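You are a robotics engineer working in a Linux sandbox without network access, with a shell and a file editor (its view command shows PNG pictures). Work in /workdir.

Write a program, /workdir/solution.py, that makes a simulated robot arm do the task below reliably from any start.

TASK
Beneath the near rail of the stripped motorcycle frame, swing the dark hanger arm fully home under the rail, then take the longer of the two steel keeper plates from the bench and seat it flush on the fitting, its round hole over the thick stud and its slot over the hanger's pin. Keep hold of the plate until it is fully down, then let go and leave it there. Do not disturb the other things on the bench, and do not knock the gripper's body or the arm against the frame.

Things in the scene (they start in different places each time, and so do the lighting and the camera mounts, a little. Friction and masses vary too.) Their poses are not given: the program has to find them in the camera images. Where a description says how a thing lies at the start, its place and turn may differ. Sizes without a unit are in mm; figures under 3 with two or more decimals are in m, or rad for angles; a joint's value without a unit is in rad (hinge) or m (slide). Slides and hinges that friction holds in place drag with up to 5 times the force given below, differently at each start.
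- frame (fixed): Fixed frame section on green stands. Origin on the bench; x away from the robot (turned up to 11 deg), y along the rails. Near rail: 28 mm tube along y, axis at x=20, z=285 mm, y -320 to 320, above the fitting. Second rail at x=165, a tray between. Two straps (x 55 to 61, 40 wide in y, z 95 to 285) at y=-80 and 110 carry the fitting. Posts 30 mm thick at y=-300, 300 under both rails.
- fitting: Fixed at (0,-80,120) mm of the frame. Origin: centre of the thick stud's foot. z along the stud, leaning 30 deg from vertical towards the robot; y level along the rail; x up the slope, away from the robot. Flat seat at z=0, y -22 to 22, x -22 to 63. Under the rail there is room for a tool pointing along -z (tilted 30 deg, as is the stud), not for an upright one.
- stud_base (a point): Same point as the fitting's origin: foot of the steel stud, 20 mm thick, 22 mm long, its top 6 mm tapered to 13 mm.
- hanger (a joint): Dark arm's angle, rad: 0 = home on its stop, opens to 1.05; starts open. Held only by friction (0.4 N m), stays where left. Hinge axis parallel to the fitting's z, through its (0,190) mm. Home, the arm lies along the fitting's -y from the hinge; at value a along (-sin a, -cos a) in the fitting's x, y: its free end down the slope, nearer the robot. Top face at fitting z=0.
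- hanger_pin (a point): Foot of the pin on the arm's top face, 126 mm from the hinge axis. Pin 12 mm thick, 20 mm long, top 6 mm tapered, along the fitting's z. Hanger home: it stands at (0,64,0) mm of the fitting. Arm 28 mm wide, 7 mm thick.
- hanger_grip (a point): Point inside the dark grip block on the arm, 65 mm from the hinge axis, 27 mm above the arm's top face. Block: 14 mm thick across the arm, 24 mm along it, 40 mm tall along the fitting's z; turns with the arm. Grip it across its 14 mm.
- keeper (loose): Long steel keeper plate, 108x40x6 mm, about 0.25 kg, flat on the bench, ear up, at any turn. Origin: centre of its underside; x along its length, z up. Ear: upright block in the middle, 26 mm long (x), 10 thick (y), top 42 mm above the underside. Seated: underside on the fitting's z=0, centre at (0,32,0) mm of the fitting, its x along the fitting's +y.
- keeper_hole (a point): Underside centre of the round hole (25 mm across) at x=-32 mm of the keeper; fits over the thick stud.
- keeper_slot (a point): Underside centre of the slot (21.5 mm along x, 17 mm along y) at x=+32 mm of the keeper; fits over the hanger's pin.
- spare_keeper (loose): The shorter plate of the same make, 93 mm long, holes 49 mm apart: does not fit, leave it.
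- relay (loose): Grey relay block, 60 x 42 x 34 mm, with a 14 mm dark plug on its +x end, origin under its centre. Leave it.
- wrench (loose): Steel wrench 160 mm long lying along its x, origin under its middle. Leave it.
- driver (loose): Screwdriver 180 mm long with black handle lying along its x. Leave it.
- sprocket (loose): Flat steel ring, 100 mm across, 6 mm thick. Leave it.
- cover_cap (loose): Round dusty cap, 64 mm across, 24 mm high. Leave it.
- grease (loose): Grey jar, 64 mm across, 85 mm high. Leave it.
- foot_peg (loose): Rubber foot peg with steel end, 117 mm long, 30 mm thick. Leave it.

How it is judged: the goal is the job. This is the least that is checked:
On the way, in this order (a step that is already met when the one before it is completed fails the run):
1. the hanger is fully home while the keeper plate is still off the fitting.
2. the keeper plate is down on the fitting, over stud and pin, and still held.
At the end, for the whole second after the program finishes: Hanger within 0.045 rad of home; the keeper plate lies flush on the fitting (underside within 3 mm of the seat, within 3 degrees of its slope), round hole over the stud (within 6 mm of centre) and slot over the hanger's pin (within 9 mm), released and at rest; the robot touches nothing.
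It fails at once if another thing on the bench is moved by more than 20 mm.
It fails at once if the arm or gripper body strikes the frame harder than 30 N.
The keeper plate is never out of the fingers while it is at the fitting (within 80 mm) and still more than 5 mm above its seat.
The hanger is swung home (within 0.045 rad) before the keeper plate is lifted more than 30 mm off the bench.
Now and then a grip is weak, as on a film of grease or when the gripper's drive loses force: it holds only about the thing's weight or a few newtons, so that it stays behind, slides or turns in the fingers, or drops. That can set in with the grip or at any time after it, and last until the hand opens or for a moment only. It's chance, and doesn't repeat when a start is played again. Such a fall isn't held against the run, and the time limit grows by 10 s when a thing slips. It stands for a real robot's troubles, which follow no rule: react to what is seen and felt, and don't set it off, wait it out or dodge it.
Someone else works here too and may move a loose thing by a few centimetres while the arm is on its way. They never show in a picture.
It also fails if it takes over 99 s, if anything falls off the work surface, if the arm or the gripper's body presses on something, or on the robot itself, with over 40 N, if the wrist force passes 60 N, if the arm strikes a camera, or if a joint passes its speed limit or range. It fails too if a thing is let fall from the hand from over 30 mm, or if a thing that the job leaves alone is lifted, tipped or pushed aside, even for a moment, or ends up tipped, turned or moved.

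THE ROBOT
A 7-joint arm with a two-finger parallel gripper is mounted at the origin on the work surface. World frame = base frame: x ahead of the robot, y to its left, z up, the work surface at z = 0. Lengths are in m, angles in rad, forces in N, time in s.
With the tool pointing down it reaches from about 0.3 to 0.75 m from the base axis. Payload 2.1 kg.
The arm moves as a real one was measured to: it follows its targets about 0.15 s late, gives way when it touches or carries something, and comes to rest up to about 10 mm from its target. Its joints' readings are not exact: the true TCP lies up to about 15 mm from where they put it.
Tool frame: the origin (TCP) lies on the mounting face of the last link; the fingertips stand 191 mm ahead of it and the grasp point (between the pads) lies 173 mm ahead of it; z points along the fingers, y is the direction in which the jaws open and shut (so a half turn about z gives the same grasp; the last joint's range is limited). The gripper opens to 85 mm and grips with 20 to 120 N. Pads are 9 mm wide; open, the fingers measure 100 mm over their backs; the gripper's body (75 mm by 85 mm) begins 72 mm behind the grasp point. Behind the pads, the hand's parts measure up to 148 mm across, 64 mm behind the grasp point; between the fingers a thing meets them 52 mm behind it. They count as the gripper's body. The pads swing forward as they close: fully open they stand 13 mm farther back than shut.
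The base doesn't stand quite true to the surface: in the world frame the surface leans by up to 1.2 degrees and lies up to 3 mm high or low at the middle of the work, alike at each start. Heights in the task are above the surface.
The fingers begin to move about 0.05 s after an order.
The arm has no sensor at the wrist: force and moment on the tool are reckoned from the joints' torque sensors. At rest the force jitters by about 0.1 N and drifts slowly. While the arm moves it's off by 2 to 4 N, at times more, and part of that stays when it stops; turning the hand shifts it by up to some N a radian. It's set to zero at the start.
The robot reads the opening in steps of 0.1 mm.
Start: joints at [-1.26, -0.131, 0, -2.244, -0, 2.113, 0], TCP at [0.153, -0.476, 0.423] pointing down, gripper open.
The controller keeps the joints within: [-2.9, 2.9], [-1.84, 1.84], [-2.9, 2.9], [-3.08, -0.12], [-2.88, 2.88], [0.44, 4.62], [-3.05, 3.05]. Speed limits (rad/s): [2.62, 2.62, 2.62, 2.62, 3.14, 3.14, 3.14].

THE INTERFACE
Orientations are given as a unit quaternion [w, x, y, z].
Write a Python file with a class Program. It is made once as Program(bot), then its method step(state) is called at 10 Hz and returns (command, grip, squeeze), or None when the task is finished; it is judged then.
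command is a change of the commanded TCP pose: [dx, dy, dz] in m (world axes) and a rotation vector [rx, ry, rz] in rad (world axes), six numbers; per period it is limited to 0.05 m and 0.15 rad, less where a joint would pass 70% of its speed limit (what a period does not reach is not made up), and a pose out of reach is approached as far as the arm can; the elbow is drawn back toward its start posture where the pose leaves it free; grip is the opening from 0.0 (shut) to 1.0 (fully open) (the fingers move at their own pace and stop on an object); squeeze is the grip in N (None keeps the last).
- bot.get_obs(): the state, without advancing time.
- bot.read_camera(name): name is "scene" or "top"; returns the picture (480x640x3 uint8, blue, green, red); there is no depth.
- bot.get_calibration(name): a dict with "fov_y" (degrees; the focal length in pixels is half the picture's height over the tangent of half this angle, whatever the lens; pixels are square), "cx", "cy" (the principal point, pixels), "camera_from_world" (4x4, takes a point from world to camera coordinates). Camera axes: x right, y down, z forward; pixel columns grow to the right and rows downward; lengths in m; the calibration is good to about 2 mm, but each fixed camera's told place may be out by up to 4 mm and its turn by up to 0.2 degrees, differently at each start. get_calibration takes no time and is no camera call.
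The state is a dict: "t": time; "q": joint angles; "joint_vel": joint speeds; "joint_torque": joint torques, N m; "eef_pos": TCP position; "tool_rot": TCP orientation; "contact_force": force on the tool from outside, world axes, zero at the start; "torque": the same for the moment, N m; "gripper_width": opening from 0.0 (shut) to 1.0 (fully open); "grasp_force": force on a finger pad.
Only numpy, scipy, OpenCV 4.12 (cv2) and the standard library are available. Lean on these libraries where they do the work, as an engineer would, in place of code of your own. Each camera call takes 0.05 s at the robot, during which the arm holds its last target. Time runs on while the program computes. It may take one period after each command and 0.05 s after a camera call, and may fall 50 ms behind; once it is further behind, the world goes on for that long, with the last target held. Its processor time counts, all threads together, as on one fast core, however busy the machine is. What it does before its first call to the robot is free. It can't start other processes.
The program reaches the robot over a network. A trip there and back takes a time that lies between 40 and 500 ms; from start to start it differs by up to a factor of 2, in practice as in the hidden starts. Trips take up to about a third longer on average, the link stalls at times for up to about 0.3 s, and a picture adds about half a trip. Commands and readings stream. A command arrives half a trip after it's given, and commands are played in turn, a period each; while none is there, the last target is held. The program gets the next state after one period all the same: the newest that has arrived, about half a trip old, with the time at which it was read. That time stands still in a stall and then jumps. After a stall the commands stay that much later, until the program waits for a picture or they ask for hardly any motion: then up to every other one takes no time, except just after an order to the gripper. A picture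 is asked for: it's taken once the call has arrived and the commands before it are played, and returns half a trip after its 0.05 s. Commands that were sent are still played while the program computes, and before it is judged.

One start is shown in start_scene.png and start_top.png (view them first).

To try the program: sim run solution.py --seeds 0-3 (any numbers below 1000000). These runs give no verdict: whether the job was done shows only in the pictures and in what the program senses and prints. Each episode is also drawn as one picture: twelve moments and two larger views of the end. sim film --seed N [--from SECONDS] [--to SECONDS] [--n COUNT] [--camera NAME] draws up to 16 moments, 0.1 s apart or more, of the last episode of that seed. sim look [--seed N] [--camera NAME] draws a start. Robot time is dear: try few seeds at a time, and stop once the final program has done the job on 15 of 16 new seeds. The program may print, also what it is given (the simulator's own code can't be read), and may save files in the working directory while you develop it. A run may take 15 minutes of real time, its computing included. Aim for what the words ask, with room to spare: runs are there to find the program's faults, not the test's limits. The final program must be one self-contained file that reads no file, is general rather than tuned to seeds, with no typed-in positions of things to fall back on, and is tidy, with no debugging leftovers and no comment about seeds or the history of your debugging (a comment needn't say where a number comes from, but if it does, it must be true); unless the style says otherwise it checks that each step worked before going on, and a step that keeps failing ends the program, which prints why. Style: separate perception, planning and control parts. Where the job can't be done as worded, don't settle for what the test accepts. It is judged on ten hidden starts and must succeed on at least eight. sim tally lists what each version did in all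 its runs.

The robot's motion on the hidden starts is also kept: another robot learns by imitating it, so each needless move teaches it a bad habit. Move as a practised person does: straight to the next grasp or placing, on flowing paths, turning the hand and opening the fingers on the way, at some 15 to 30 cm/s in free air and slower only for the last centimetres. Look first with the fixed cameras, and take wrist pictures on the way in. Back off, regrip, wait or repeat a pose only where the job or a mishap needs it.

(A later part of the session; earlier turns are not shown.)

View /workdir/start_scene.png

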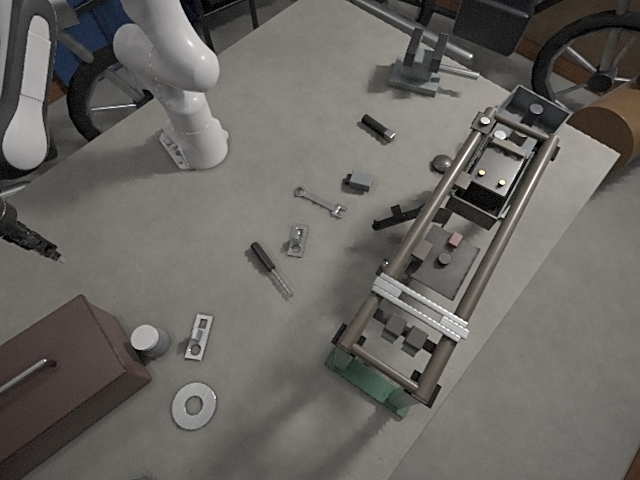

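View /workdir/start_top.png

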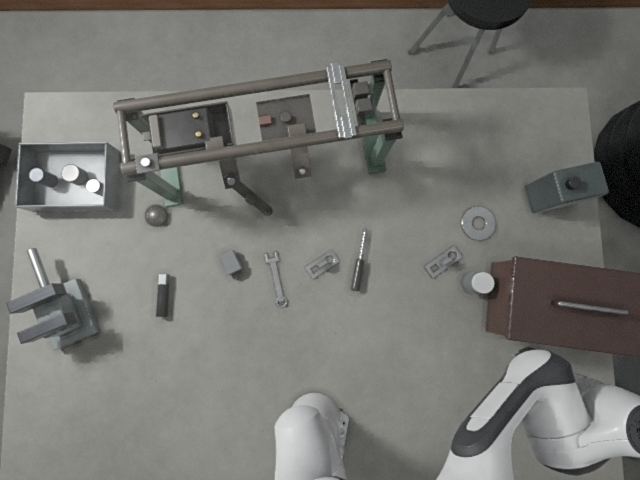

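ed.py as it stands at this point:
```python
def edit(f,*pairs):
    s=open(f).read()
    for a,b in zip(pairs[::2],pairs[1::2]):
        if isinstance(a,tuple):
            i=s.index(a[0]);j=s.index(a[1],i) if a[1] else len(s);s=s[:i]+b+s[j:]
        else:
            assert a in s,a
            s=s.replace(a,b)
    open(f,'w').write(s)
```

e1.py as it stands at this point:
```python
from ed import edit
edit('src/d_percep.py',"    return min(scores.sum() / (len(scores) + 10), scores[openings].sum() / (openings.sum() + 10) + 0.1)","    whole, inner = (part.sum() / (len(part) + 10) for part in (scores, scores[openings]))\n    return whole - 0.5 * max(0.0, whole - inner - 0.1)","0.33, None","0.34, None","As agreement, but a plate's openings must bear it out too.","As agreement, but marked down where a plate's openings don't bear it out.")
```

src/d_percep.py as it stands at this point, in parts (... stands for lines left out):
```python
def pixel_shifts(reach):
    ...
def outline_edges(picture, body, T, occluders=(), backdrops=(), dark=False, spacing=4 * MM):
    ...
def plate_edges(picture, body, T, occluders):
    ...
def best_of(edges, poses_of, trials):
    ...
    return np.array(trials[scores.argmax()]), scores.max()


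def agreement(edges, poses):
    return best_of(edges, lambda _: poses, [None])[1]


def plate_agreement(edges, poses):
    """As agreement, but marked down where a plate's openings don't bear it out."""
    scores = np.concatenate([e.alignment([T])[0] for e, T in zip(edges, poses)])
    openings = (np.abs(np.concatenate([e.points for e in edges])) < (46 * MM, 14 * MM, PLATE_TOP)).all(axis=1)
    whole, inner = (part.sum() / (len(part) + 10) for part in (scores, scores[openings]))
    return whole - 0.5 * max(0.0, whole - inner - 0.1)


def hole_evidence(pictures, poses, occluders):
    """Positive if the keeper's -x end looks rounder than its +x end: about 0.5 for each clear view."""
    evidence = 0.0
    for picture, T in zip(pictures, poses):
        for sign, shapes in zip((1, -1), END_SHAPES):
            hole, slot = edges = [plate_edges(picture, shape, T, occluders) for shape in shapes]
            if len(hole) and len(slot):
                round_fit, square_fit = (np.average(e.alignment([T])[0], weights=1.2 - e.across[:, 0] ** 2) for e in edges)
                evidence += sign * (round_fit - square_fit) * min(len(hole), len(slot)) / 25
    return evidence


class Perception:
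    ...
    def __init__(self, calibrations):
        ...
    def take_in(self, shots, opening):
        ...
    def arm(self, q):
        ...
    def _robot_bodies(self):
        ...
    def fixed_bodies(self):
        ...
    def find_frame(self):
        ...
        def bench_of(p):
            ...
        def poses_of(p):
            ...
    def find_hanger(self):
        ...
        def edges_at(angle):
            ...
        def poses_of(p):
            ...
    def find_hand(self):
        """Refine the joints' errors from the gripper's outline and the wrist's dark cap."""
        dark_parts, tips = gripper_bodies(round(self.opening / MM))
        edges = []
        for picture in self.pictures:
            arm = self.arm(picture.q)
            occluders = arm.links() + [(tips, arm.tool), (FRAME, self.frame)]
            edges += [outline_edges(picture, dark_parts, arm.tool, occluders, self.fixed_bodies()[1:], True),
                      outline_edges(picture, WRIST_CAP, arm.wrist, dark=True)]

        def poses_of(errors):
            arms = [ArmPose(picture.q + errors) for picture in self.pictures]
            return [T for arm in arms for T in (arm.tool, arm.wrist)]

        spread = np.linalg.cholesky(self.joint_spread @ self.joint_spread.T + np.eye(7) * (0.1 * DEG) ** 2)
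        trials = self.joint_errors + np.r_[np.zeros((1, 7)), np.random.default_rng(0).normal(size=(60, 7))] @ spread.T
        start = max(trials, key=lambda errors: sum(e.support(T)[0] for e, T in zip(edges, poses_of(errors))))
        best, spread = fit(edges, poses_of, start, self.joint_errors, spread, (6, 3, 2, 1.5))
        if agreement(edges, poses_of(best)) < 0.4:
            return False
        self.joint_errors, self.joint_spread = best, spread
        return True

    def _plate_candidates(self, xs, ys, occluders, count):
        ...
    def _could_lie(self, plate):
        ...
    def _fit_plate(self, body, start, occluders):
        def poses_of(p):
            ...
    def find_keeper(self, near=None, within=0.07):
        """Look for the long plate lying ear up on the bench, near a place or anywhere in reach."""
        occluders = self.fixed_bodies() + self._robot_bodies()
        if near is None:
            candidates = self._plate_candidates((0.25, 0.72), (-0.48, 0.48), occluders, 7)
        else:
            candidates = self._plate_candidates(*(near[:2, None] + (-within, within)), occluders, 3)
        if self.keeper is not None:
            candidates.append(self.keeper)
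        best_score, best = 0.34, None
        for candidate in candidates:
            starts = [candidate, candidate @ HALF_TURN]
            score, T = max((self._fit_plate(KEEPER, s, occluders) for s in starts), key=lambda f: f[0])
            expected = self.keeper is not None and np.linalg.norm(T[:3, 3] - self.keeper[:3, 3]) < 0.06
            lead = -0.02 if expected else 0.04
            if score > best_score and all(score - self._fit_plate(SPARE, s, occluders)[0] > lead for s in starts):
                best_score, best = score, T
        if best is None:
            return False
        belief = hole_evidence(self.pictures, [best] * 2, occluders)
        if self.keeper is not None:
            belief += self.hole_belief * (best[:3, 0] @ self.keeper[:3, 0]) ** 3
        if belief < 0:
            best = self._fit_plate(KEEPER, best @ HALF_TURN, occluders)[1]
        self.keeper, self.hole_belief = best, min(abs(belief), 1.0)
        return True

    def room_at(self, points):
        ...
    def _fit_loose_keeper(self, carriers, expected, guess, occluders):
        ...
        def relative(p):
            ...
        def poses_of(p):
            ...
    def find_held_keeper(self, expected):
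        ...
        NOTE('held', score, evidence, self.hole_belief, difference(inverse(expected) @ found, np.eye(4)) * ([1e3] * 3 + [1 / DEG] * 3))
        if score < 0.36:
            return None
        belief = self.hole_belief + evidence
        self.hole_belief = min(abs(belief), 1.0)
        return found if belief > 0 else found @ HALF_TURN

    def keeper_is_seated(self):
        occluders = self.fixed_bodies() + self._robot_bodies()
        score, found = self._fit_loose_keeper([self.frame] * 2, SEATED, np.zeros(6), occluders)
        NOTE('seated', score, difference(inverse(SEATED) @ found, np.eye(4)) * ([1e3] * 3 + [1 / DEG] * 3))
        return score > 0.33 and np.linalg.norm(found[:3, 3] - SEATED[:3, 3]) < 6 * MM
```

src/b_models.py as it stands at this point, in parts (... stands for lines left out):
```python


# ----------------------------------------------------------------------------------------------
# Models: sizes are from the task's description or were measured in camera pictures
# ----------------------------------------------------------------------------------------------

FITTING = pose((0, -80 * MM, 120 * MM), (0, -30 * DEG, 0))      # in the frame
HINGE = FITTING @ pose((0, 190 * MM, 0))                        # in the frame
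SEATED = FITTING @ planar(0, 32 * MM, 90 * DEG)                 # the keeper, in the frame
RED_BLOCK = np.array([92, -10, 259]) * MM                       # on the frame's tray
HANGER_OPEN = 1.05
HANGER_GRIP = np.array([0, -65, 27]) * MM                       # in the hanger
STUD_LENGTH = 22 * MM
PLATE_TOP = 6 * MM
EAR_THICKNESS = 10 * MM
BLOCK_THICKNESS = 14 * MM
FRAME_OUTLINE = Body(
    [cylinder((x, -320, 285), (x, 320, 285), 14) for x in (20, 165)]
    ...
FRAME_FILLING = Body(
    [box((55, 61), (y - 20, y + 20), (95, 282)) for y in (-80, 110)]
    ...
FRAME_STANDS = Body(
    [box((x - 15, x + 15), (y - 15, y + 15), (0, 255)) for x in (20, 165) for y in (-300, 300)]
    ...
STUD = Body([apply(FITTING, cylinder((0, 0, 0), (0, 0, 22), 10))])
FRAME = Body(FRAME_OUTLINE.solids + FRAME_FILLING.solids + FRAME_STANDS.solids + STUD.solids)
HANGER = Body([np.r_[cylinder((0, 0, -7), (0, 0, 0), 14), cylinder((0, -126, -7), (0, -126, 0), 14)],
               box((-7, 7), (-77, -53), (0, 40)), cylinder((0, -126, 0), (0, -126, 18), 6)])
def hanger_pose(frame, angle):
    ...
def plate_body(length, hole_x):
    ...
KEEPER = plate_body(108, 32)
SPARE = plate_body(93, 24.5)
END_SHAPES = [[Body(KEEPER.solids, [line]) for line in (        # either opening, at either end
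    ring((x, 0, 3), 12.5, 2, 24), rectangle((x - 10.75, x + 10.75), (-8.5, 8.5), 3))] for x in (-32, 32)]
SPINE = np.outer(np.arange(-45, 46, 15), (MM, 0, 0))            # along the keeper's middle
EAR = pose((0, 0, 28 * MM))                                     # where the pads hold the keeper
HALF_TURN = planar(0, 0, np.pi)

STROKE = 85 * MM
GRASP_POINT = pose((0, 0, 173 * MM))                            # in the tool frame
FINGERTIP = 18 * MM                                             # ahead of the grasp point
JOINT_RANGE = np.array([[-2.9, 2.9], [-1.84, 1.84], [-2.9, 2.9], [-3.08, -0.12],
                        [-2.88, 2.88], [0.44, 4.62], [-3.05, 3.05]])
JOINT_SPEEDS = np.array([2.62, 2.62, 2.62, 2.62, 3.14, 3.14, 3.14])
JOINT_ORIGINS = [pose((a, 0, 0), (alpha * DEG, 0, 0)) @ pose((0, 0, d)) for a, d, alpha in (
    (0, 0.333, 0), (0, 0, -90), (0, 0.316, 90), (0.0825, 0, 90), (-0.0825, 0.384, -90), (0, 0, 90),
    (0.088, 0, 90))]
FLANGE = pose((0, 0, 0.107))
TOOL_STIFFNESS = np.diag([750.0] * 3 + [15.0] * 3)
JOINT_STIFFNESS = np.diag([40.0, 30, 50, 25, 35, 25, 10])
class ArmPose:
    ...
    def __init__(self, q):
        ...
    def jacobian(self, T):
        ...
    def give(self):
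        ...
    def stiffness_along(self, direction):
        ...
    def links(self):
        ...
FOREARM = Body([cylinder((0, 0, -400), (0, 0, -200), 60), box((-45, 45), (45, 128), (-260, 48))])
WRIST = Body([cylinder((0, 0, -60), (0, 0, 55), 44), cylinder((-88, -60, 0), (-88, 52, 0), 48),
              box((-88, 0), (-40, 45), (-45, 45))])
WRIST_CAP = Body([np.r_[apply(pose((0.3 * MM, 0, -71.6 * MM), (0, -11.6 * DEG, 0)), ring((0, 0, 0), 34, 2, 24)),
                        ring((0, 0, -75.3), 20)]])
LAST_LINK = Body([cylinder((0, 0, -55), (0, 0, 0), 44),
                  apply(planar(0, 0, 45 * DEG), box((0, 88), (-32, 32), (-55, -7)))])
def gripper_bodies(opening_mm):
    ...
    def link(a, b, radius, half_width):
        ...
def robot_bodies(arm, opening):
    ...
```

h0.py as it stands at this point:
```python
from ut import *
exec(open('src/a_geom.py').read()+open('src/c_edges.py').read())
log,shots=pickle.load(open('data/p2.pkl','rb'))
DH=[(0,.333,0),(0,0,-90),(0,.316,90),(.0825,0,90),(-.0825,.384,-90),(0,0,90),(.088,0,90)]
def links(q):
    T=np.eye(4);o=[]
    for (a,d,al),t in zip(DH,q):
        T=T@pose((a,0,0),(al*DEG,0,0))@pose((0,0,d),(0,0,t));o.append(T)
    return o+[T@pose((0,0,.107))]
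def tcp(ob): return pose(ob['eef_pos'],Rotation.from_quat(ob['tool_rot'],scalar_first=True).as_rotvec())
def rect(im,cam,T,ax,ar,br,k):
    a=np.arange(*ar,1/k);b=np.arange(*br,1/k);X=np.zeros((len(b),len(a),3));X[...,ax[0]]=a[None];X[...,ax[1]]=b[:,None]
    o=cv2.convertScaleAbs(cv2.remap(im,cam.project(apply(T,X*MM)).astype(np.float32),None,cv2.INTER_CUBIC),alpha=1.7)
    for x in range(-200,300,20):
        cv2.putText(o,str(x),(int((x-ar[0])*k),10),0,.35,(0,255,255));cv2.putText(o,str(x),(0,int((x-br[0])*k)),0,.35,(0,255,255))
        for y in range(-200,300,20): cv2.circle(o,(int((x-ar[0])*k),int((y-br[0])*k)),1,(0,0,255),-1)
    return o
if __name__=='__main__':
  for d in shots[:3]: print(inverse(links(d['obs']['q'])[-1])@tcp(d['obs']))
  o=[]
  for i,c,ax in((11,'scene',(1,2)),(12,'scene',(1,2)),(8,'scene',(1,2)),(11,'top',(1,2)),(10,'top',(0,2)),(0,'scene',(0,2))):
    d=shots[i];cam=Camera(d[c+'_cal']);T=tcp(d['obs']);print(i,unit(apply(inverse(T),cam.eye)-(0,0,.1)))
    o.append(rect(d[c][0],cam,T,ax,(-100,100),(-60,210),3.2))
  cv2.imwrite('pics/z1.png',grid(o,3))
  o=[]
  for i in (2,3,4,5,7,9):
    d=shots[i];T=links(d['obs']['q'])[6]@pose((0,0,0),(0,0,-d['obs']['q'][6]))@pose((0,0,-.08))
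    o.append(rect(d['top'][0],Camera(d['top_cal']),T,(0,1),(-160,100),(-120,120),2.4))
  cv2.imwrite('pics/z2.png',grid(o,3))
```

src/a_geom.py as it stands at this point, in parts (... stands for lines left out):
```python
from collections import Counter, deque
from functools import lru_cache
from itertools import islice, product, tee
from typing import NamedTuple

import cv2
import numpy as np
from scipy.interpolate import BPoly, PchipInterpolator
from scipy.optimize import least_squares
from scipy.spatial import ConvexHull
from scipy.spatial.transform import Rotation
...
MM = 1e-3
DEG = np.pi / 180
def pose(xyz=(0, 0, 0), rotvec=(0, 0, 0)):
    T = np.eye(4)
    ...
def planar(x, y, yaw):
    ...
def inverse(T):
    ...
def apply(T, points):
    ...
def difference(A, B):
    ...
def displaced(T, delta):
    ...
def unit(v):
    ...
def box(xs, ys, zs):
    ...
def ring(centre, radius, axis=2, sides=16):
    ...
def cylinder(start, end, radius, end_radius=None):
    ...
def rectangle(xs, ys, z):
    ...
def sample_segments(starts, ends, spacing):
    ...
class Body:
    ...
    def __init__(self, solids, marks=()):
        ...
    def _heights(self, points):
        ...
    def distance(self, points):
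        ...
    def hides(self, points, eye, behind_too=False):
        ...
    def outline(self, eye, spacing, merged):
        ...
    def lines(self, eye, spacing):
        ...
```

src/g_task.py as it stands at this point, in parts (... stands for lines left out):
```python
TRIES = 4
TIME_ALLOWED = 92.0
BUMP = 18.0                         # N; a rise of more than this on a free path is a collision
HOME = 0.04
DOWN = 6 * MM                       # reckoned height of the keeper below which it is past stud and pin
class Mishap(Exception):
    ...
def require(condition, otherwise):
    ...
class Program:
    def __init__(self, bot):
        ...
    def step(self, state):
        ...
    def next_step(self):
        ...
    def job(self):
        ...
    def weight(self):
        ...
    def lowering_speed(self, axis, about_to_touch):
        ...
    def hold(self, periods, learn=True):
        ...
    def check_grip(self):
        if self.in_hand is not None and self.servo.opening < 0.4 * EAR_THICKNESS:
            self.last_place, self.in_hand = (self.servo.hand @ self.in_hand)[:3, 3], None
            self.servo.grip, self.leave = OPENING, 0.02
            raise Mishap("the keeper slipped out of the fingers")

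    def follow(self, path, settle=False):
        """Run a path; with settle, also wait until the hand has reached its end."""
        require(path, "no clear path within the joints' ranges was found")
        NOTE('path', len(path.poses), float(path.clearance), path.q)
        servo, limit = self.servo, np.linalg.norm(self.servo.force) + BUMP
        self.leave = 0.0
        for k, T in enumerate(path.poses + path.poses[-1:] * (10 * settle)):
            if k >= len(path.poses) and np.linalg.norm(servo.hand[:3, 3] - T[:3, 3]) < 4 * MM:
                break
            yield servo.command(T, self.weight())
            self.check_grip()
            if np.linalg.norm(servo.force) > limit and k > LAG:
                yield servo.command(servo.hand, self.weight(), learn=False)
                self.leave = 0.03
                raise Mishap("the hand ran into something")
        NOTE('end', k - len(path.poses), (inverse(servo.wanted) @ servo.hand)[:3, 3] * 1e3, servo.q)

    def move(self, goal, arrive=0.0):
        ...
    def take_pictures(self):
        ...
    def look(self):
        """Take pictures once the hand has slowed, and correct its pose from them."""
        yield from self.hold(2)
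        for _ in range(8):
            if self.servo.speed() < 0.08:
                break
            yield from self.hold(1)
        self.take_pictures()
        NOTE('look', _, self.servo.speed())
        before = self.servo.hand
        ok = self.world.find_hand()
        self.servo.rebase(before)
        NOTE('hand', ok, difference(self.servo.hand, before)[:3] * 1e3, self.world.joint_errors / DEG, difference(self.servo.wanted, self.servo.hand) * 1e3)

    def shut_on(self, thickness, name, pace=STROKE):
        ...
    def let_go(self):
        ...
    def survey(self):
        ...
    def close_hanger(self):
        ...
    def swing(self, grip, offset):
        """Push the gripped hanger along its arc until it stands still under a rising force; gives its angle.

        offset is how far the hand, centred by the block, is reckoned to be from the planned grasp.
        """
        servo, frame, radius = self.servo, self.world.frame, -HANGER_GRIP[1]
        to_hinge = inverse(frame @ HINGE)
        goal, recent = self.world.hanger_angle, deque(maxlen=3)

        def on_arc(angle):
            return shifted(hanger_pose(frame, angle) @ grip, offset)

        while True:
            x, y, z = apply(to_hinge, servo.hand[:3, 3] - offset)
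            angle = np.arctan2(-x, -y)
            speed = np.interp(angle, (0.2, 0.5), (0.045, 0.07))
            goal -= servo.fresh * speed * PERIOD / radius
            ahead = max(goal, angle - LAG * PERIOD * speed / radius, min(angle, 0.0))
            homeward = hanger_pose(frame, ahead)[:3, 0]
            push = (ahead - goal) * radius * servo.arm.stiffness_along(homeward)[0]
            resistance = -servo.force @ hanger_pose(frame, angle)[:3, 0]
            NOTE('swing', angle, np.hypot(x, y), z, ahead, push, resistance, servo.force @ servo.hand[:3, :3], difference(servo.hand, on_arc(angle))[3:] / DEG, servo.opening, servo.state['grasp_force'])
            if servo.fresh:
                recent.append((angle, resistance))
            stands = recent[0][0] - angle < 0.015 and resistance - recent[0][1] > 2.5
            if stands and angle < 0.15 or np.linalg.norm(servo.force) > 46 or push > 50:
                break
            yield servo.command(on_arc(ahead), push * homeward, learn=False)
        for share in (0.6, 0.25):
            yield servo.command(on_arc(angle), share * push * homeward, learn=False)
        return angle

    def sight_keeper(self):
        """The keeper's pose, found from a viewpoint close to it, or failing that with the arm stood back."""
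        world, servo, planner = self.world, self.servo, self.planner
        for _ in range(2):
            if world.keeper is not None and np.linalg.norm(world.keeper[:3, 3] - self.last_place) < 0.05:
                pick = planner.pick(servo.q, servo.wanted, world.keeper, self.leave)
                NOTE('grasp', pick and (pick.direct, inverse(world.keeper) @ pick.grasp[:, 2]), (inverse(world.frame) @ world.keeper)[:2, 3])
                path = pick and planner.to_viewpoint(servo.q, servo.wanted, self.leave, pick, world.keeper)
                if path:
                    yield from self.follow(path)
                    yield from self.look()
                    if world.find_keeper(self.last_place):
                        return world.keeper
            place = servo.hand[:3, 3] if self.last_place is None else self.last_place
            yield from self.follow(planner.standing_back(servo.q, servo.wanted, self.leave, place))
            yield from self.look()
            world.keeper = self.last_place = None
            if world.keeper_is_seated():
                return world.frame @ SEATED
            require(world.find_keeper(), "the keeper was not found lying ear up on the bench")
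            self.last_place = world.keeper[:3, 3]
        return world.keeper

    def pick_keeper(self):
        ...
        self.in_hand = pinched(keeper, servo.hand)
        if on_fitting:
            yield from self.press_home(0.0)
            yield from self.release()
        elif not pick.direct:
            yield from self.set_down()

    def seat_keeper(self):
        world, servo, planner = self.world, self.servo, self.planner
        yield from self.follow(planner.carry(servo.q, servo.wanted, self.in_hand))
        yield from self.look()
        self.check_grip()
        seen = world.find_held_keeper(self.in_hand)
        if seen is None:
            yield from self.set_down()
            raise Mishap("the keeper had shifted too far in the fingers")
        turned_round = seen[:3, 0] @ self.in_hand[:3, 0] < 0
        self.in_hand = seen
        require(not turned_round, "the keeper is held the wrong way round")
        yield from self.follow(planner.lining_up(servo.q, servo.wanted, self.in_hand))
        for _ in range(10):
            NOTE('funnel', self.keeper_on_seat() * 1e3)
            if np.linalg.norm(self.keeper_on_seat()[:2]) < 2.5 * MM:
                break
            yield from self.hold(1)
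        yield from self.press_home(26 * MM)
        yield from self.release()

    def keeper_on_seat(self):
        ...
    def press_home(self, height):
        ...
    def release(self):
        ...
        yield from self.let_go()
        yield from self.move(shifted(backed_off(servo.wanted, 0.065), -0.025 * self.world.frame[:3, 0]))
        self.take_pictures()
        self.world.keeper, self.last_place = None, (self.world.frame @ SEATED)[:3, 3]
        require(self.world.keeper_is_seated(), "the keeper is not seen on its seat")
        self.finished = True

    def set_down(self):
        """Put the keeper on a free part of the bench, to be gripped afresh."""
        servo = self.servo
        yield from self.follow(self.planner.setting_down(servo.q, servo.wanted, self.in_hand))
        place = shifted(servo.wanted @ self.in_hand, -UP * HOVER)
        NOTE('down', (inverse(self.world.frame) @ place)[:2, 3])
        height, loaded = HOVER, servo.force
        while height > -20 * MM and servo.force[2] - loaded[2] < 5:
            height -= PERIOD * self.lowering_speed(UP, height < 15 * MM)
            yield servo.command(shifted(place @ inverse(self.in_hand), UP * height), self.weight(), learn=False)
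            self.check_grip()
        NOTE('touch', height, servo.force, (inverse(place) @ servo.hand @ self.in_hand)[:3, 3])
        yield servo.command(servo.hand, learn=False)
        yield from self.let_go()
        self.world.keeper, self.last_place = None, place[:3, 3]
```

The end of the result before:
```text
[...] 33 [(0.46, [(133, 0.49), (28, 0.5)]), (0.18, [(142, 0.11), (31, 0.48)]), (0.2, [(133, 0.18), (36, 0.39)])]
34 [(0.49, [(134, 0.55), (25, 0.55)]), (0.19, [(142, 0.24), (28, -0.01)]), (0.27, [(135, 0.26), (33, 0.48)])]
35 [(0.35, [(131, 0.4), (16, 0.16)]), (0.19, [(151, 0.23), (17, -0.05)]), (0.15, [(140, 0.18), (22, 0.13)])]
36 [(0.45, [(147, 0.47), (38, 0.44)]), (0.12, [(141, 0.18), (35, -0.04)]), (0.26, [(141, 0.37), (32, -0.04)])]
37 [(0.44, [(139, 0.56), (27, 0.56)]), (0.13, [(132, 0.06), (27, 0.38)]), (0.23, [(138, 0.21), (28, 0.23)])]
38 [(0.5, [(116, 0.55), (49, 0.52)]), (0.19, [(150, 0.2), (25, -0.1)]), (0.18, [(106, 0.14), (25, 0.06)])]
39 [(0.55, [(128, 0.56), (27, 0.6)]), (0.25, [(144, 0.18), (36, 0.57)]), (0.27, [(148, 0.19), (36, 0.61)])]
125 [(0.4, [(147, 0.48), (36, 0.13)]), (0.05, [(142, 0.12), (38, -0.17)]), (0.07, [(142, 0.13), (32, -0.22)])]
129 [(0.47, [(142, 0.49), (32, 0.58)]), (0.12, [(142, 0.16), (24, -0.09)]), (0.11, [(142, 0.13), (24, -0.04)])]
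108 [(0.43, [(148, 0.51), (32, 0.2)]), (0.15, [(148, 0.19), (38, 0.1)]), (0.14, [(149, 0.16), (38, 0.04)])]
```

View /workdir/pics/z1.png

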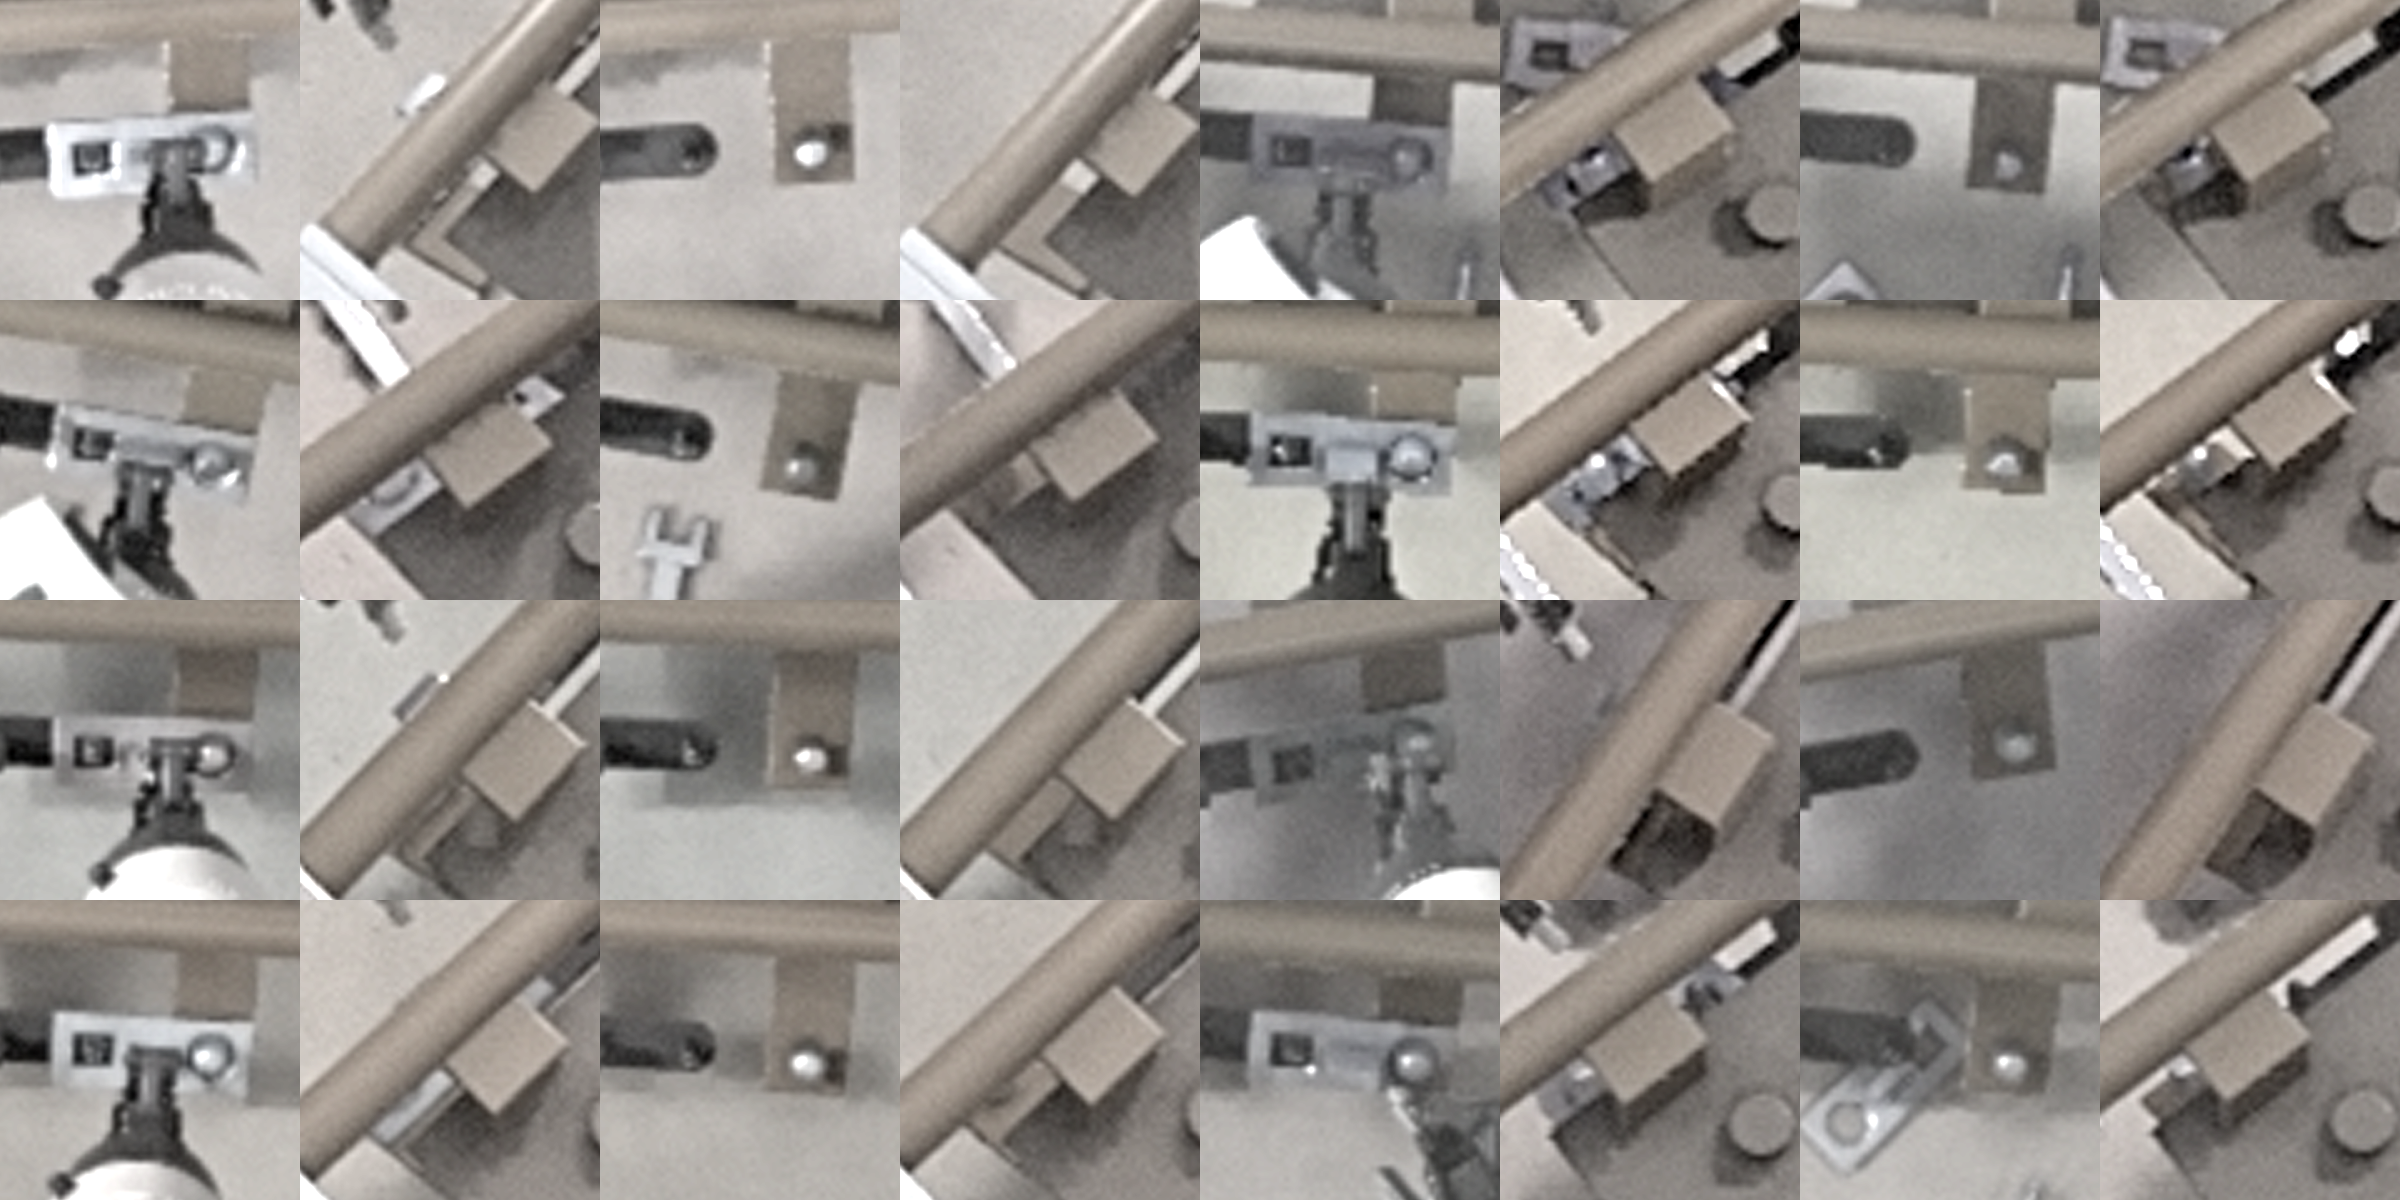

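```bash
cd /workdir && cat > t20.py <<'E'
import pickle,glob,numpy as np
R=pickle.load(open('/tmp/R.pkl','rb'))
for name,f in dict(slot=lambda p:(p[:,0]>.02)&(abs(p[:,1])<.014),cross=lambda p:(p[:,0]>.036)&(abs(p[:,1])<.014),half=lambda p:p[:,0]>.015).items():
    V=np.array([[(lambda p,a:a[f(p)].sum()/(f(p).sum()+5))(np.concatenate([e[0] for e in E]),np.concatenate([e[1] for e in E])) for sc,E in o] for s,o,z in R])
    S=np.array([[sc for sc,E in o] for s,o,z in R])
    for n,W in((name,V),(name+'+',(V+S)/2)):print(n,np.sort(W[:,0])[:5].round(2),np.sort(W[:,1:].ravel())[-5:].round(2))
for f in sorted(glob.glob('data/run*.pkl')):
    S=pickle.load(open(f,'rb'))['steps'];w=[round(s[0]['t'],1) for a,s in zip(S,S[3:]) if s[5] and a[5] and s[5][1]==0 and a[0]['grasp_force']>50 and s[0]['grasp_force']<40]
    if w:print(f,w)
E
python3 t20.py
```

```text
slot [0.33 0.36 0.4  0.43 0.44] [0.1  0.11 0.12 0.15 0.16]
slot+ [0.4  0.41 0.43 0.43 0.43] [0.16 0.17 0.19 0.22 0.23]
cross [0.35 0.37 0.39 0.43 0.46] [-0.04 -0.03 -0.02 -0.01  0.01]
cross+ [0.38 0.4  0.42 0.43 0.43] [0.09 0.11 0.12 0.14 0.15]
half [0.3  0.43 0.45 0.46 0.46] [0.22 0.23 0.25 0.29 0.3 ]
half+ [0.38 0.41 0.43 0.43 0.43] [0.24 0.25 0.25 0.31 0.33]
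data/run39.pkl [14.1, 14.2, 14.3]
```

```bash
cd /workdir && cat > e1.py <<'E'
from ed import edit
edit('src/d_percep.py',("    def keeper_is_seated(",None),'''    def keeper_is_seated(self):
        """Whether the keeper shows on its seat. Its edges across the dark hanger tell it best from the bare fitting."""
        occluders = self.fixed_bodies() + self._robot_bodies()
        score, found = self._fit_loose_keeper([self.frame] * 2, SEATED, np.zeros(6), occluders)
        T = self.frame @ found
        edges = [plate_edges(picture, KEEPER, T, occluders) for picture in self.pictures]
        across_hanger = part_agreement(edges, [T] * 2, lambda x, y, z: (x > 36 * MM) & (abs(y) < 14 * MM))
        NOTE('seated', score, across_hanger, difference(inverse(SEATED) @ found, np.eye(4)) * ([1e3] * 3 + [1 / DEG] * 3))
        return score > 0.25 and across_hanger > 0.12 and np.linalg.norm(found[:3, 3] - SEATED[:3, 3]) < 7 * MM
''',
("def plate_agreement(","def hole_evidence("),'''def part_agreement(edges, poses, chosen):
    """As agreement, over the points chosen by their coordinates in the body."""
    scores = np.concatenate([e.alignment([T])[0][chosen(*e.points.T)] for e, T in zip(edges, poses)])
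    return scores.sum() / (len(scores) + 10)


def plate_agreement(edges, poses):
    """As agreement, but marked down where a plate's openings don't bear it out."""
    whole = agreement(edges, poses)
    openings = part_agreement(edges, poses, lambda x, y, z: (abs(x) < 46 * MM) & (abs(y) < 14 * MM) & (z < PLATE_TOP))
    return whole - 0.5 * max(0.0, whole - openings - 0.1)


''',
"self._plate_candidates((0.25, 0.72), (-0.48, 0.48), occluders, 7)","self._plate_candidates(*IN_REACH, occluders, 7)",
"""                round_fit, square_fit = (np.average(e.alignment([T])[0], weights=1.2 - e.across[:, 0] ** 2) for e in edges)
""","""                round_fit, square_fit = (np.average(e.alignment([T])[0], weights=1.2 - e.across[:, 0] ** 2)
                                         for e in edges)
""")
edit('src/b_models.py',"# Models: sizes are from the task's description or were measured in camera pictures","# Models of the frame, the hanger, the plates and the robot",
"STROKE = 85","IN_REACH = (0.22, 0.72), (-0.5, 0.5)                            # the bench's x and y that the arm can work on\nSTROKE = 85")
edit('src/a_geom.py',"from collections import",'''"""Swing the hanger home under the frame's rail, then seat the long keeper plate over stud and pin.

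Perception fits edge models of frame, hanger, plates and gripper to the two fixed cameras' pictures.
Planner chooses grasps and times smooth paths. Servo makes the soft arm follow them. Program holds
the steps of the job.
"""
from collections import''')
edit('src/g_task.py',
"""            self.last_place, self.in_hand = (self.servo.hand @ self.in_hand)[:3, 3], None
            self.servo.grip, self.leave = OPENING, 0.02
""","""            world, place = self.world, (self.servo.hand @ self.in_hand)[:3, 3]
            if world.keeper is not None and np.linalg.norm(world.keeper[:3, 3] - place) > 0.13:
                world.keeper, self.last_place = None, place
            self.servo.grip, self.in_hand, self.leave = OPENING, None, 0.02
""",
"if world.keeper is not None and np.linalg.norm(world.keeper[:3, 3] - self.last_place) < 0.05:","if world.keeper is not None:",
"        ok = self.world.find_hand()","        self.world.find_hand()","NOTE('hand', ok, ","NOTE('hand', ",
"x, y, z = apply(to_hinge","x, y, _ = apply(to_hinge","np.hypot(x, y), z, ","np.hypot(x, y), ",
("    def seat_keeper(","        for _ in range(10):"),'''    def seat_keeper(self):
        world, servo, planner = self.world, self.servo, self.planner
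        path = planner.carry(servo.q, servo.wanted, self.in_hand)
        yield from self.regrip_unless(path and path.clearance > 0, "the arm can't reach the fitting with this grip")
        yield from self.follow(path)
        yield from self.look()
        self.check_grip()
        seen = world.find_held_keeper(self.in_hand)
        yield from self.regrip_unless(seen is not None, "the keeper has shifted too far in the fingers")
        turned_round = seen[:3, 0] @ self.in_hand[:3, 0] < 0
        self.in_hand = seen
        require(not turned_round, "the keeper is held the wrong way round")
        path = planner.lining_up(servo.q, servo.wanted, self.in_hand)
        yield from self.regrip_unless(path and path.clearance > 0, "the arm can't reach the seat with this grip")
        yield from self.follow(path)
''',
"    def set_down(self):",'''    def regrip_unless(self, condition, reason):
        if not condition:
            yield from self.set_down()
            raise Mishap(reason)

    def set_down(self):''',
"""        require(path, "no clear path""","""        require(path and path.clearance > -2 * MM, "no clear path""")
edit('src/d_percep.py',"""        if agreement(edges, poses_of(best)) < 0.4:
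            return False
        self.joint_errors, self.joint_spread = best, spread
        return True
""","""        if agreement(edges, poses_of(best)) > 0.4:
            self.joint_errors, self.joint_spread = best, spread
""","Refine the joints' errors from the gripper's outline and the wrist's dark cap.","Refine the joints' errors from the gripper's outline and the wrist's dark cap, if they show clearly.")
E
python3 e1.py; cat src/g_task.py; grep -h " path " data/run*.txt | awk '{print $4}' | sort -n | head -5
```

```text


# ----------------------------------------------------------------------------------------------
# The job: each step is a generator of commands that checks its own outcome
# ----------------------------------------------------------------------------------------------

TRIES = 4
TIME_ALLOWED = 92.0
BUMP = 18.0                         # N; a rise of more than this on a free path is a collision
HOME = 0.04
DOWN = 6 * MM                       # reckoned height of the keeper below which it is past stud and pin


class Mishap(Exception):
    """A step did not work, and may be tried again."""


def require(condition, otherwise):
    if not condition:
        raise Mishap(otherwise)


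class Program:
    def __init__(self, bot):
        self.bot = bot
        self.world = Perception({name: bot.get_calibration(name) for name in ("top", "scene")})
        state = bot.get_obs()
        self.servo = Servo(self.world, state)
        self.planner = Planner(self.world, np.array(state["q"]))
        self.in_hand = None         # the keeper's pose in the hand while it is held
        self.last_place = None      # where to look for the keeper while it is not
        self.leave = 0.0            # how far the fingers must back straight off before the next move
        self.surveyed = self.hanger_home = self.finished = False
        self.orders = self.job()

    def step(self, state):
        self.servo.sense(state)
        if state["t"] > TIME_ALLOWED:
            print("Stopped: out of time.")
            return None
        return next(self.orders, None)

    def next_step(self):
        if not self.surveyed:
            return self.survey
        if not self.hanger_home:
            return self.close_hanger
        return self.pick_keeper if self.in_hand is None else self.seat_keeper

    def job(self):
        failures = Counter()
        while not self.finished:
            step = self.next_step()
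            try:
                yield from step()
            except Mishap as mishap:
                NOTE('MISHAP', mishap)
                failures[step] += 1
                if failures[step] == TRIES:
                    print(f"Stopped: {step.__name__} failed {TRIES} times, last because {mishap}.")
                    return
                print(f"Trying again: {mishap}.")
        print("Done: the hanger is home and the keeper is seated.")

    # Motions that the steps share

    def weight(self):
        return UP * (0.0 if self.in_hand is None else KEEPER_WEIGHT)

    def lowering_speed(self, axis, about_to_touch):
        """The stiffer the arm's posture, the slower."""
        softness = min(1.0, SOFT / self.servo.arm.stiffness_along(axis)[0])
        return softness * (TOUCH_SPEED if about_to_touch else SEATING_SPEED)

    def hold(self, periods, learn=True):
        for _ in range(periods):
            yield self.servo.command(push=self.weight(), learn=learn)

    def check_grip(self):
        if self.in_hand is not None and self.servo.opening < 0.4 * EAR_THICKNESS:
            world, place = self.world, (self.servo.hand @ self.in_hand)[:3, 3]
            if world.keeper is not None and np.linalg.norm(world.keeper[:3, 3] - place) > 0.13:
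                world.keeper, self.last_place = None, place
            self.servo.grip, self.in_hand, self.leave = OPENING, None, 0.02
            raise Mishap("the keeper slipped out of the fingers")

    def follow(self, path, settle=False):
        """Run a path; with settle, also wait until the hand has reached its end."""
        require(path and path.clearance > -2 * MM, "no clear path within the joints' ranges was found")
        NOTE('path', len(path.poses), float(path.clearance), path.q)
        servo, limit = self.servo, np.linalg.norm(self.servo.force) + BUMP
        self.leave = 0.0
        for k, T in enumerate(path.poses + path.poses[-1:] * (10 * settle)):
            if k >= len(path.poses) and np.linalg.norm(servo.hand[:3, 3] - T[:3, 3]) < 4 * MM:
                break
            yield servo.command(T, self.weight())
            self.check_grip()
            if np.linalg.norm(servo.force) > limit and k > LAG:
                yield servo.command(servo.hand, self.weight(), learn=False)
                self.leave = 0.03
                raise Mishap("the hand ran into something")
        NOTE('end', k - len(path.poses), (inverse(servo.wanted) @ servo.hand)[:3, 3] * 1e3, servo.q)

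    def move(self, goal, arrive=0.0):
        path = self.planner.transfer(self.servo.q, self.servo.wanted, goal, self.leave, arrive)
        yield from self.follow(path, settle=arrive > 0)

    def take_pictures(self):
        shots = {}
        for name in self.world.cameras:
            image = self.bot.read_camera(name)
            self.servo.sense(self.bot.get_obs())
            shots[name] = image, self.servo.state["q"]
        self.world.take_in(shots, self.servo.opening)

    def look(self):
        """Take pictures once the hand has slowed, and correct its pose from them."""
        yield from self.hold(2)
        for _ in range(8):
            if self.servo.speed() < 0.08:
                break
            yield from self.hold(1)
        self.take_pictures()
        NOTE('look', _, self.servo.speed())
        before = self.servo.hand
        self.world.find_hand()
        self.servo.rebase(before)
        NOTE('hand', difference(self.servo.hand, before)[:3] * 1e3, self.world.joint_errors / DEG, difference(self.servo.wanted, self.servo.hand) * 1e3)

    def shut_on(self, thickness, name, pace=STROKE):
        """Close the jaws by pace each period; if the grip feels weak, take it once more."""
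        servo = self.servo
        for _ in range(2):
            for _ in range(16):
                servo.grip = max(servo.grip - pace, 0.0)
                yield from self.hold(1, learn=False)
                firm = servo.state["grasp_force"] > 0.5 * SQUEEZE
                if firm and servo.grip == 0 and servo.opening < thickness + 2 * MM:
                    break
            NOTE('shut', _, servo.opening * 1e3, servo.state['grasp_force'], (inverse(servo.wanted) @ servo.hand)[:3, 3] * 1e3, servo.force)
            on_it = abs(servo.opening - thickness) < 4.5 * MM
            if on_it and firm:
                return
            yield from self.let_go()
            require(on_it, f"the fingers did not close on {name}")
        raise Mishap(f"the grip on {name} stays weak")

    def let_go(self):
        self.servo.grip, self.in_hand, self.leave = OPENING, None, 0.04
        for _ in range(12):
            yield from self.hold(1, learn=False)
            if self.servo.opening > 18 * MM:
                break

    # The steps

    def survey(self):
        world = self.world
        self.take_pictures()
        require(world.find_frame(), "the frame was not found")
        world.hanger_angle = world.find_hanger()
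        require(world.hanger_angle is not None, "the hanger was not found")
        if world.find_keeper():
            self.last_place = world.keeper[:3, 3]
        self.surveyed = True
        NOTE('start', world.frame[:3, 3], world.hanger_angle, self.last_place, world.hole_belief)
        yield from ()

    def close_hanger(self):
        world, servo, planner = self.world, self.servo, self.planner
        approach, grip = planner.hanger_approach(servo.q, servo.wanted, self.leave)
        servo.grip = WIDE_OPENING
        yield from self.follow(approach)
        yield from self.look()
        grasp = hanger_pose(world.frame, world.hanger_angle) @ grip
        yield from self.move(grasp, arrive=0.03)
        yield from self.shut_on(BLOCK_THICKNESS, "the hanger's grip block")
        stopped_at = yield from self.swing(grip, servo.hand[:3, 3] - grasp[:3, 3])
        yield from self.let_go()
        self.hanger_home = stopped_at < 0.15
        world.hanger_angle = 0.0 if self.hanger_home else stopped_at
        require(self.hanger_home, "the hanger stuck before it was home")

    def swing(self, grip, offset):
        """Push the gripped hanger along its arc until it stands still under a rising force; gives its angle.

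        offset is how far the hand, centred by the block, is reckoned to be from the planned grasp.
        """
        servo, frame, radius = self.servo, self.world.frame, -HANGER_GRIP[1]
        to_hinge = inverse(frame @ HINGE)
        goal, recent = self.world.hanger_angle, deque(maxlen=3)

        def on_arc(angle):
            return shifted(hanger_pose(frame, angle) @ grip, offset)

        while True:
            x, y, _ = apply(to_hinge, servo.hand[:3, 3] - offset)
            angle = np.arctan2(-x, -y)
            speed = np.interp(angle, (0.2, 0.5), (0.045, 0.07))
            goal -= servo.fresh * speed * PERIOD / radius
            ahead = max(goal, angle - LAG * PERIOD * speed / radius, min(angle, 0.0))
            homeward = hanger_pose(frame, ahead)[:3, 0]
            push = (ahead - goal) * radius * servo.arm.stiffness_along(homeward)[0]
            resistance = -servo.force @ hanger_pose(frame, angle)[:3, 0]
            NOTE('swing', angle, np.hypot(x, y), ahead, push, resistance, servo.force @ servo.hand[:3, :3], difference(servo.hand, on_arc(angle))[3:] / DEG, servo.opening, servo.state['grasp_force'])
            if servo.fresh:
                recent.append((angle, resistance))
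            stands = recent[0][0] - angle < 0.015 and resistance - recent[0][1] > 2.5
            if stands and angle < 0.15 or np.linalg.norm(servo.force) > 46 or push > 50:
                break
            yield servo.command(on_arc(ahead), push * homeward, learn=False)
        for share in (0.6, 0.25):
            yield servo.command(on_arc(angle), share * push * homeward, learn=False)
        return angle

    def sight_keeper(self):
        """The keeper's pose, found from a viewpoint close to it, or failing that with the arm stood back."""
        world, servo, planner = self.world, self.servo, self.planner
        for _ in range(2):
            if world.keeper is not None:
                pick = planner.pick(servo.q, servo.wanted, world.keeper, self.leave)
                NOTE('grasp', pick and (pick.direct, inverse(world.keeper) @ pick.grasp[:, 2]), (inverse(world.frame) @ world.keeper)[:2, 3])
                path = pick and planner.to_viewpoint(servo.q, servo.wanted, self.leave, pick, world.keeper)
                if path:
                    yield from self.follow(path)
                    yield from self.look()
                    if world.find_keeper(self.last_place):
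                        return world.keeper
            place = servo.hand[:3, 3] if self.last_place is None else self.last_place
            yield from self.follow(planner.standing_back(servo.q, servo.wanted, self.leave, place))
            yield from self.look()
            world.keeper = self.last_place = None
            if world.keeper_is_seated():
                return world.frame @ SEATED
            require(world.find_keeper(), "the keeper was not found lying ear up on the bench")
            self.last_place = world.keeper[:3, 3]
        return world.keeper

    def pick_keeper(self):
        world, servo, planner = self.world, self.servo, self.planner
        keeper = yield from self.sight_keeper()
        on_fitting = world.keeper is None
        angle = world.find_hanger()
        NOTE('hanger', angle, 'keeper', None if on_fitting else (world.keeper[:3, 3] - self.last_place) * 1e3, world.hole_belief)
        if angle is not None and angle > HOME and not on_fitting:
            world.hanger_angle, self.hanger_home = angle, False
            raise Mishap("the hanger is seen not to be home")
        self.last_place = keeper[:3, 3]
        pick = planner.pick(servo.q, servo.wanted, keeper, self.leave)
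        require(pick, "no grasp on the keeper clears the frame")
        NOTE('grasp', pick.direct, inverse(keeper) @ pick.grasp[:, 2])
        yield from self.follow(pick.reach, settle=True)
        tips_it = abs(pick.grasp[:3, 1] @ keeper[:3, 2]) > 0.1
        yield from self.shut_on(EAR_THICKNESS, "the keeper's ear", 5 * MM if tips_it else STROKE)
        self.in_hand = pinched(keeper, servo.hand)
        if on_fitting:
            yield from self.press_home(0.0)
            yield from self.release()
        elif not pick.direct:
            yield from self.set_down()

    def seat_keeper(self):
        world, servo, planner = self.world, self.servo, self.planner
        path = planner.carry(servo.q, servo.wanted, self.in_hand)
        yield from self.regrip_unless(path and path.clearance > 0, "the arm can't reach the fitting with this grip")
        yield from self.follow(path)
        yield from self.look()
        self.check_grip()
        seen = world.find_held_keeper(self.in_hand)
        yield from self.regrip_unless(seen is not None, "the keeper has shifted too far in the fingers")
        turned_round = seen[:3, 0] @ self.in_hand[:3, 0] < 0
        self.in_hand = seen
        require(not turned_round, "the keeper is held the wrong way round")
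        path = planner.lining_up(servo.q, servo.wanted, self.in_hand)
        yield from self.regrip_unless(path and path.clearance > 0, "the arm can't reach the seat with this grip")
        yield from self.follow(path)
        for _ in range(10):
            NOTE('funnel', self.keeper_on_seat() * 1e3)
            if np.linalg.norm(self.keeper_on_seat()[:2]) < 2.5 * MM:
                break
            yield from self.hold(1)
        yield from self.press_home(26 * MM)
        yield from self.release()

    def keeper_on_seat(self):
        """Where the held keeper is reckoned to be, from its seated place."""
        return (inverse(self.world.frame @ SEATED) @ self.servo.hand @ self.in_hand)[:3, 3]

    def press_home(self, height):
        """Lower the keeper from a height until it bears on the seat, circling if it lands on stud or pin."""
        servo = self.servo
        axis, unloaded = (self.world.frame @ SEATED)[:3, 2], servo.force
        recent, circling, bearing = deque(maxlen=3), 0, 0
        for _ in range(90):
            self.check_grip()
            reached, pressure = self.keeper_on_seat()[2], (servo.force - unloaded) @ axis
            NOTE('seat', self.keeper_on_seat() * 1e3, height * 1e3, pressure, circling, servo.opening * 1e3, servo.state['grasp_force'])
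            if servo.fresh:
                recent.append(reached)
            bears = len(recent) == 3 and recent[0] - reached < 0.8 * MM and pressure > 4 or pressure > BUMP
            bearing += bears
            if bears and reached < DOWN:
                return
            on_top = reached > 2 * DOWN
            if on_top and (bears or circling):
                circling += 1
                height = reached - 8 * MM
            else:
                speed = self.lowering_speed(axis, height < 10 * MM or circling)
                height = max(height - speed * PERIOD, min(reached, 2 * DOWN) - 18 * MM, -20 * MM)
            if circling > 30 or bearing > 8 and not circling:
                break
            offset = on_top * min(circling, 20) * 0.4 * MM * np.array([np.cos(0.5 * circling), np.sin(0.5 * circling)])
            yield servo.command(self.planner.over_seat(self.in_hand, height, offset), self.weight(),
                                learn=reached > STUD_LENGTH + 2 * MM and not circling)
        self.take_pictures()
        if not self.world.keeper_is_seated():
            clear = self.planner.over_seat(self.in_hand, STUD_LENGTH + 10 * MM)
            yield from self.follow(self.planner.path(servo.q, servo.wanted, [([clear], NEAR_SPEED)]))
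            raise Mishap("the keeper would not go down over stud and pin")

    def release(self):
        servo = self.servo
        yield servo.command(backed_off(servo.hand, -2 * MM), self.weight(), learn=False)
        yield from self.let_go()
        yield from self.move(shifted(backed_off(servo.wanted, 0.065), -0.025 * self.world.frame[:3, 0]))
        self.take_pictures()
        self.world.keeper, self.last_place = None, (self.world.frame @ SEATED)[:3, 3]
        require(self.world.keeper_is_seated(), "the keeper is not seen on its seat")
        self.finished = True

    def regrip_unless(self, condition, reason):
        if not condition:
            yield from self.set_down()
            raise Mishap(reason)

    def set_down(self):
        """Put the keeper on a free part of the bench, to be gripped afresh."""
        servo = self.servo
        yield from self.follow(self.planner.setting_down(servo.q, servo.wanted, self.in_hand))
        place = shifted(servo.wanted @ self.in_hand, -UP * HOVER)
        NOTE('down', (inverse(self.world.frame) @ place)[:2, 3])
        height, loaded = HOVER, servo.force
        while height > -20 * MM and servo.force[2] - loaded[2] < 5:
            height -= PERIOD * self.lowering_speed(UP, height < 15 * MM)
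            yield servo.command(shifted(place @ inverse(self.in_hand), UP * height), self.weight(), learn=False)
            self.check_grip()
        NOTE('touch', height, servo.force, (inverse(place) @ servo.hand @ self.in_hand)[:3, 3])
        yield servo.command(servo.hand, learn=False)
        yield from self.let_go()
        self.world.keeper, self.last_place = None, place[:3, 3]
0.007
0.008
0.011
0.012
0.012
```

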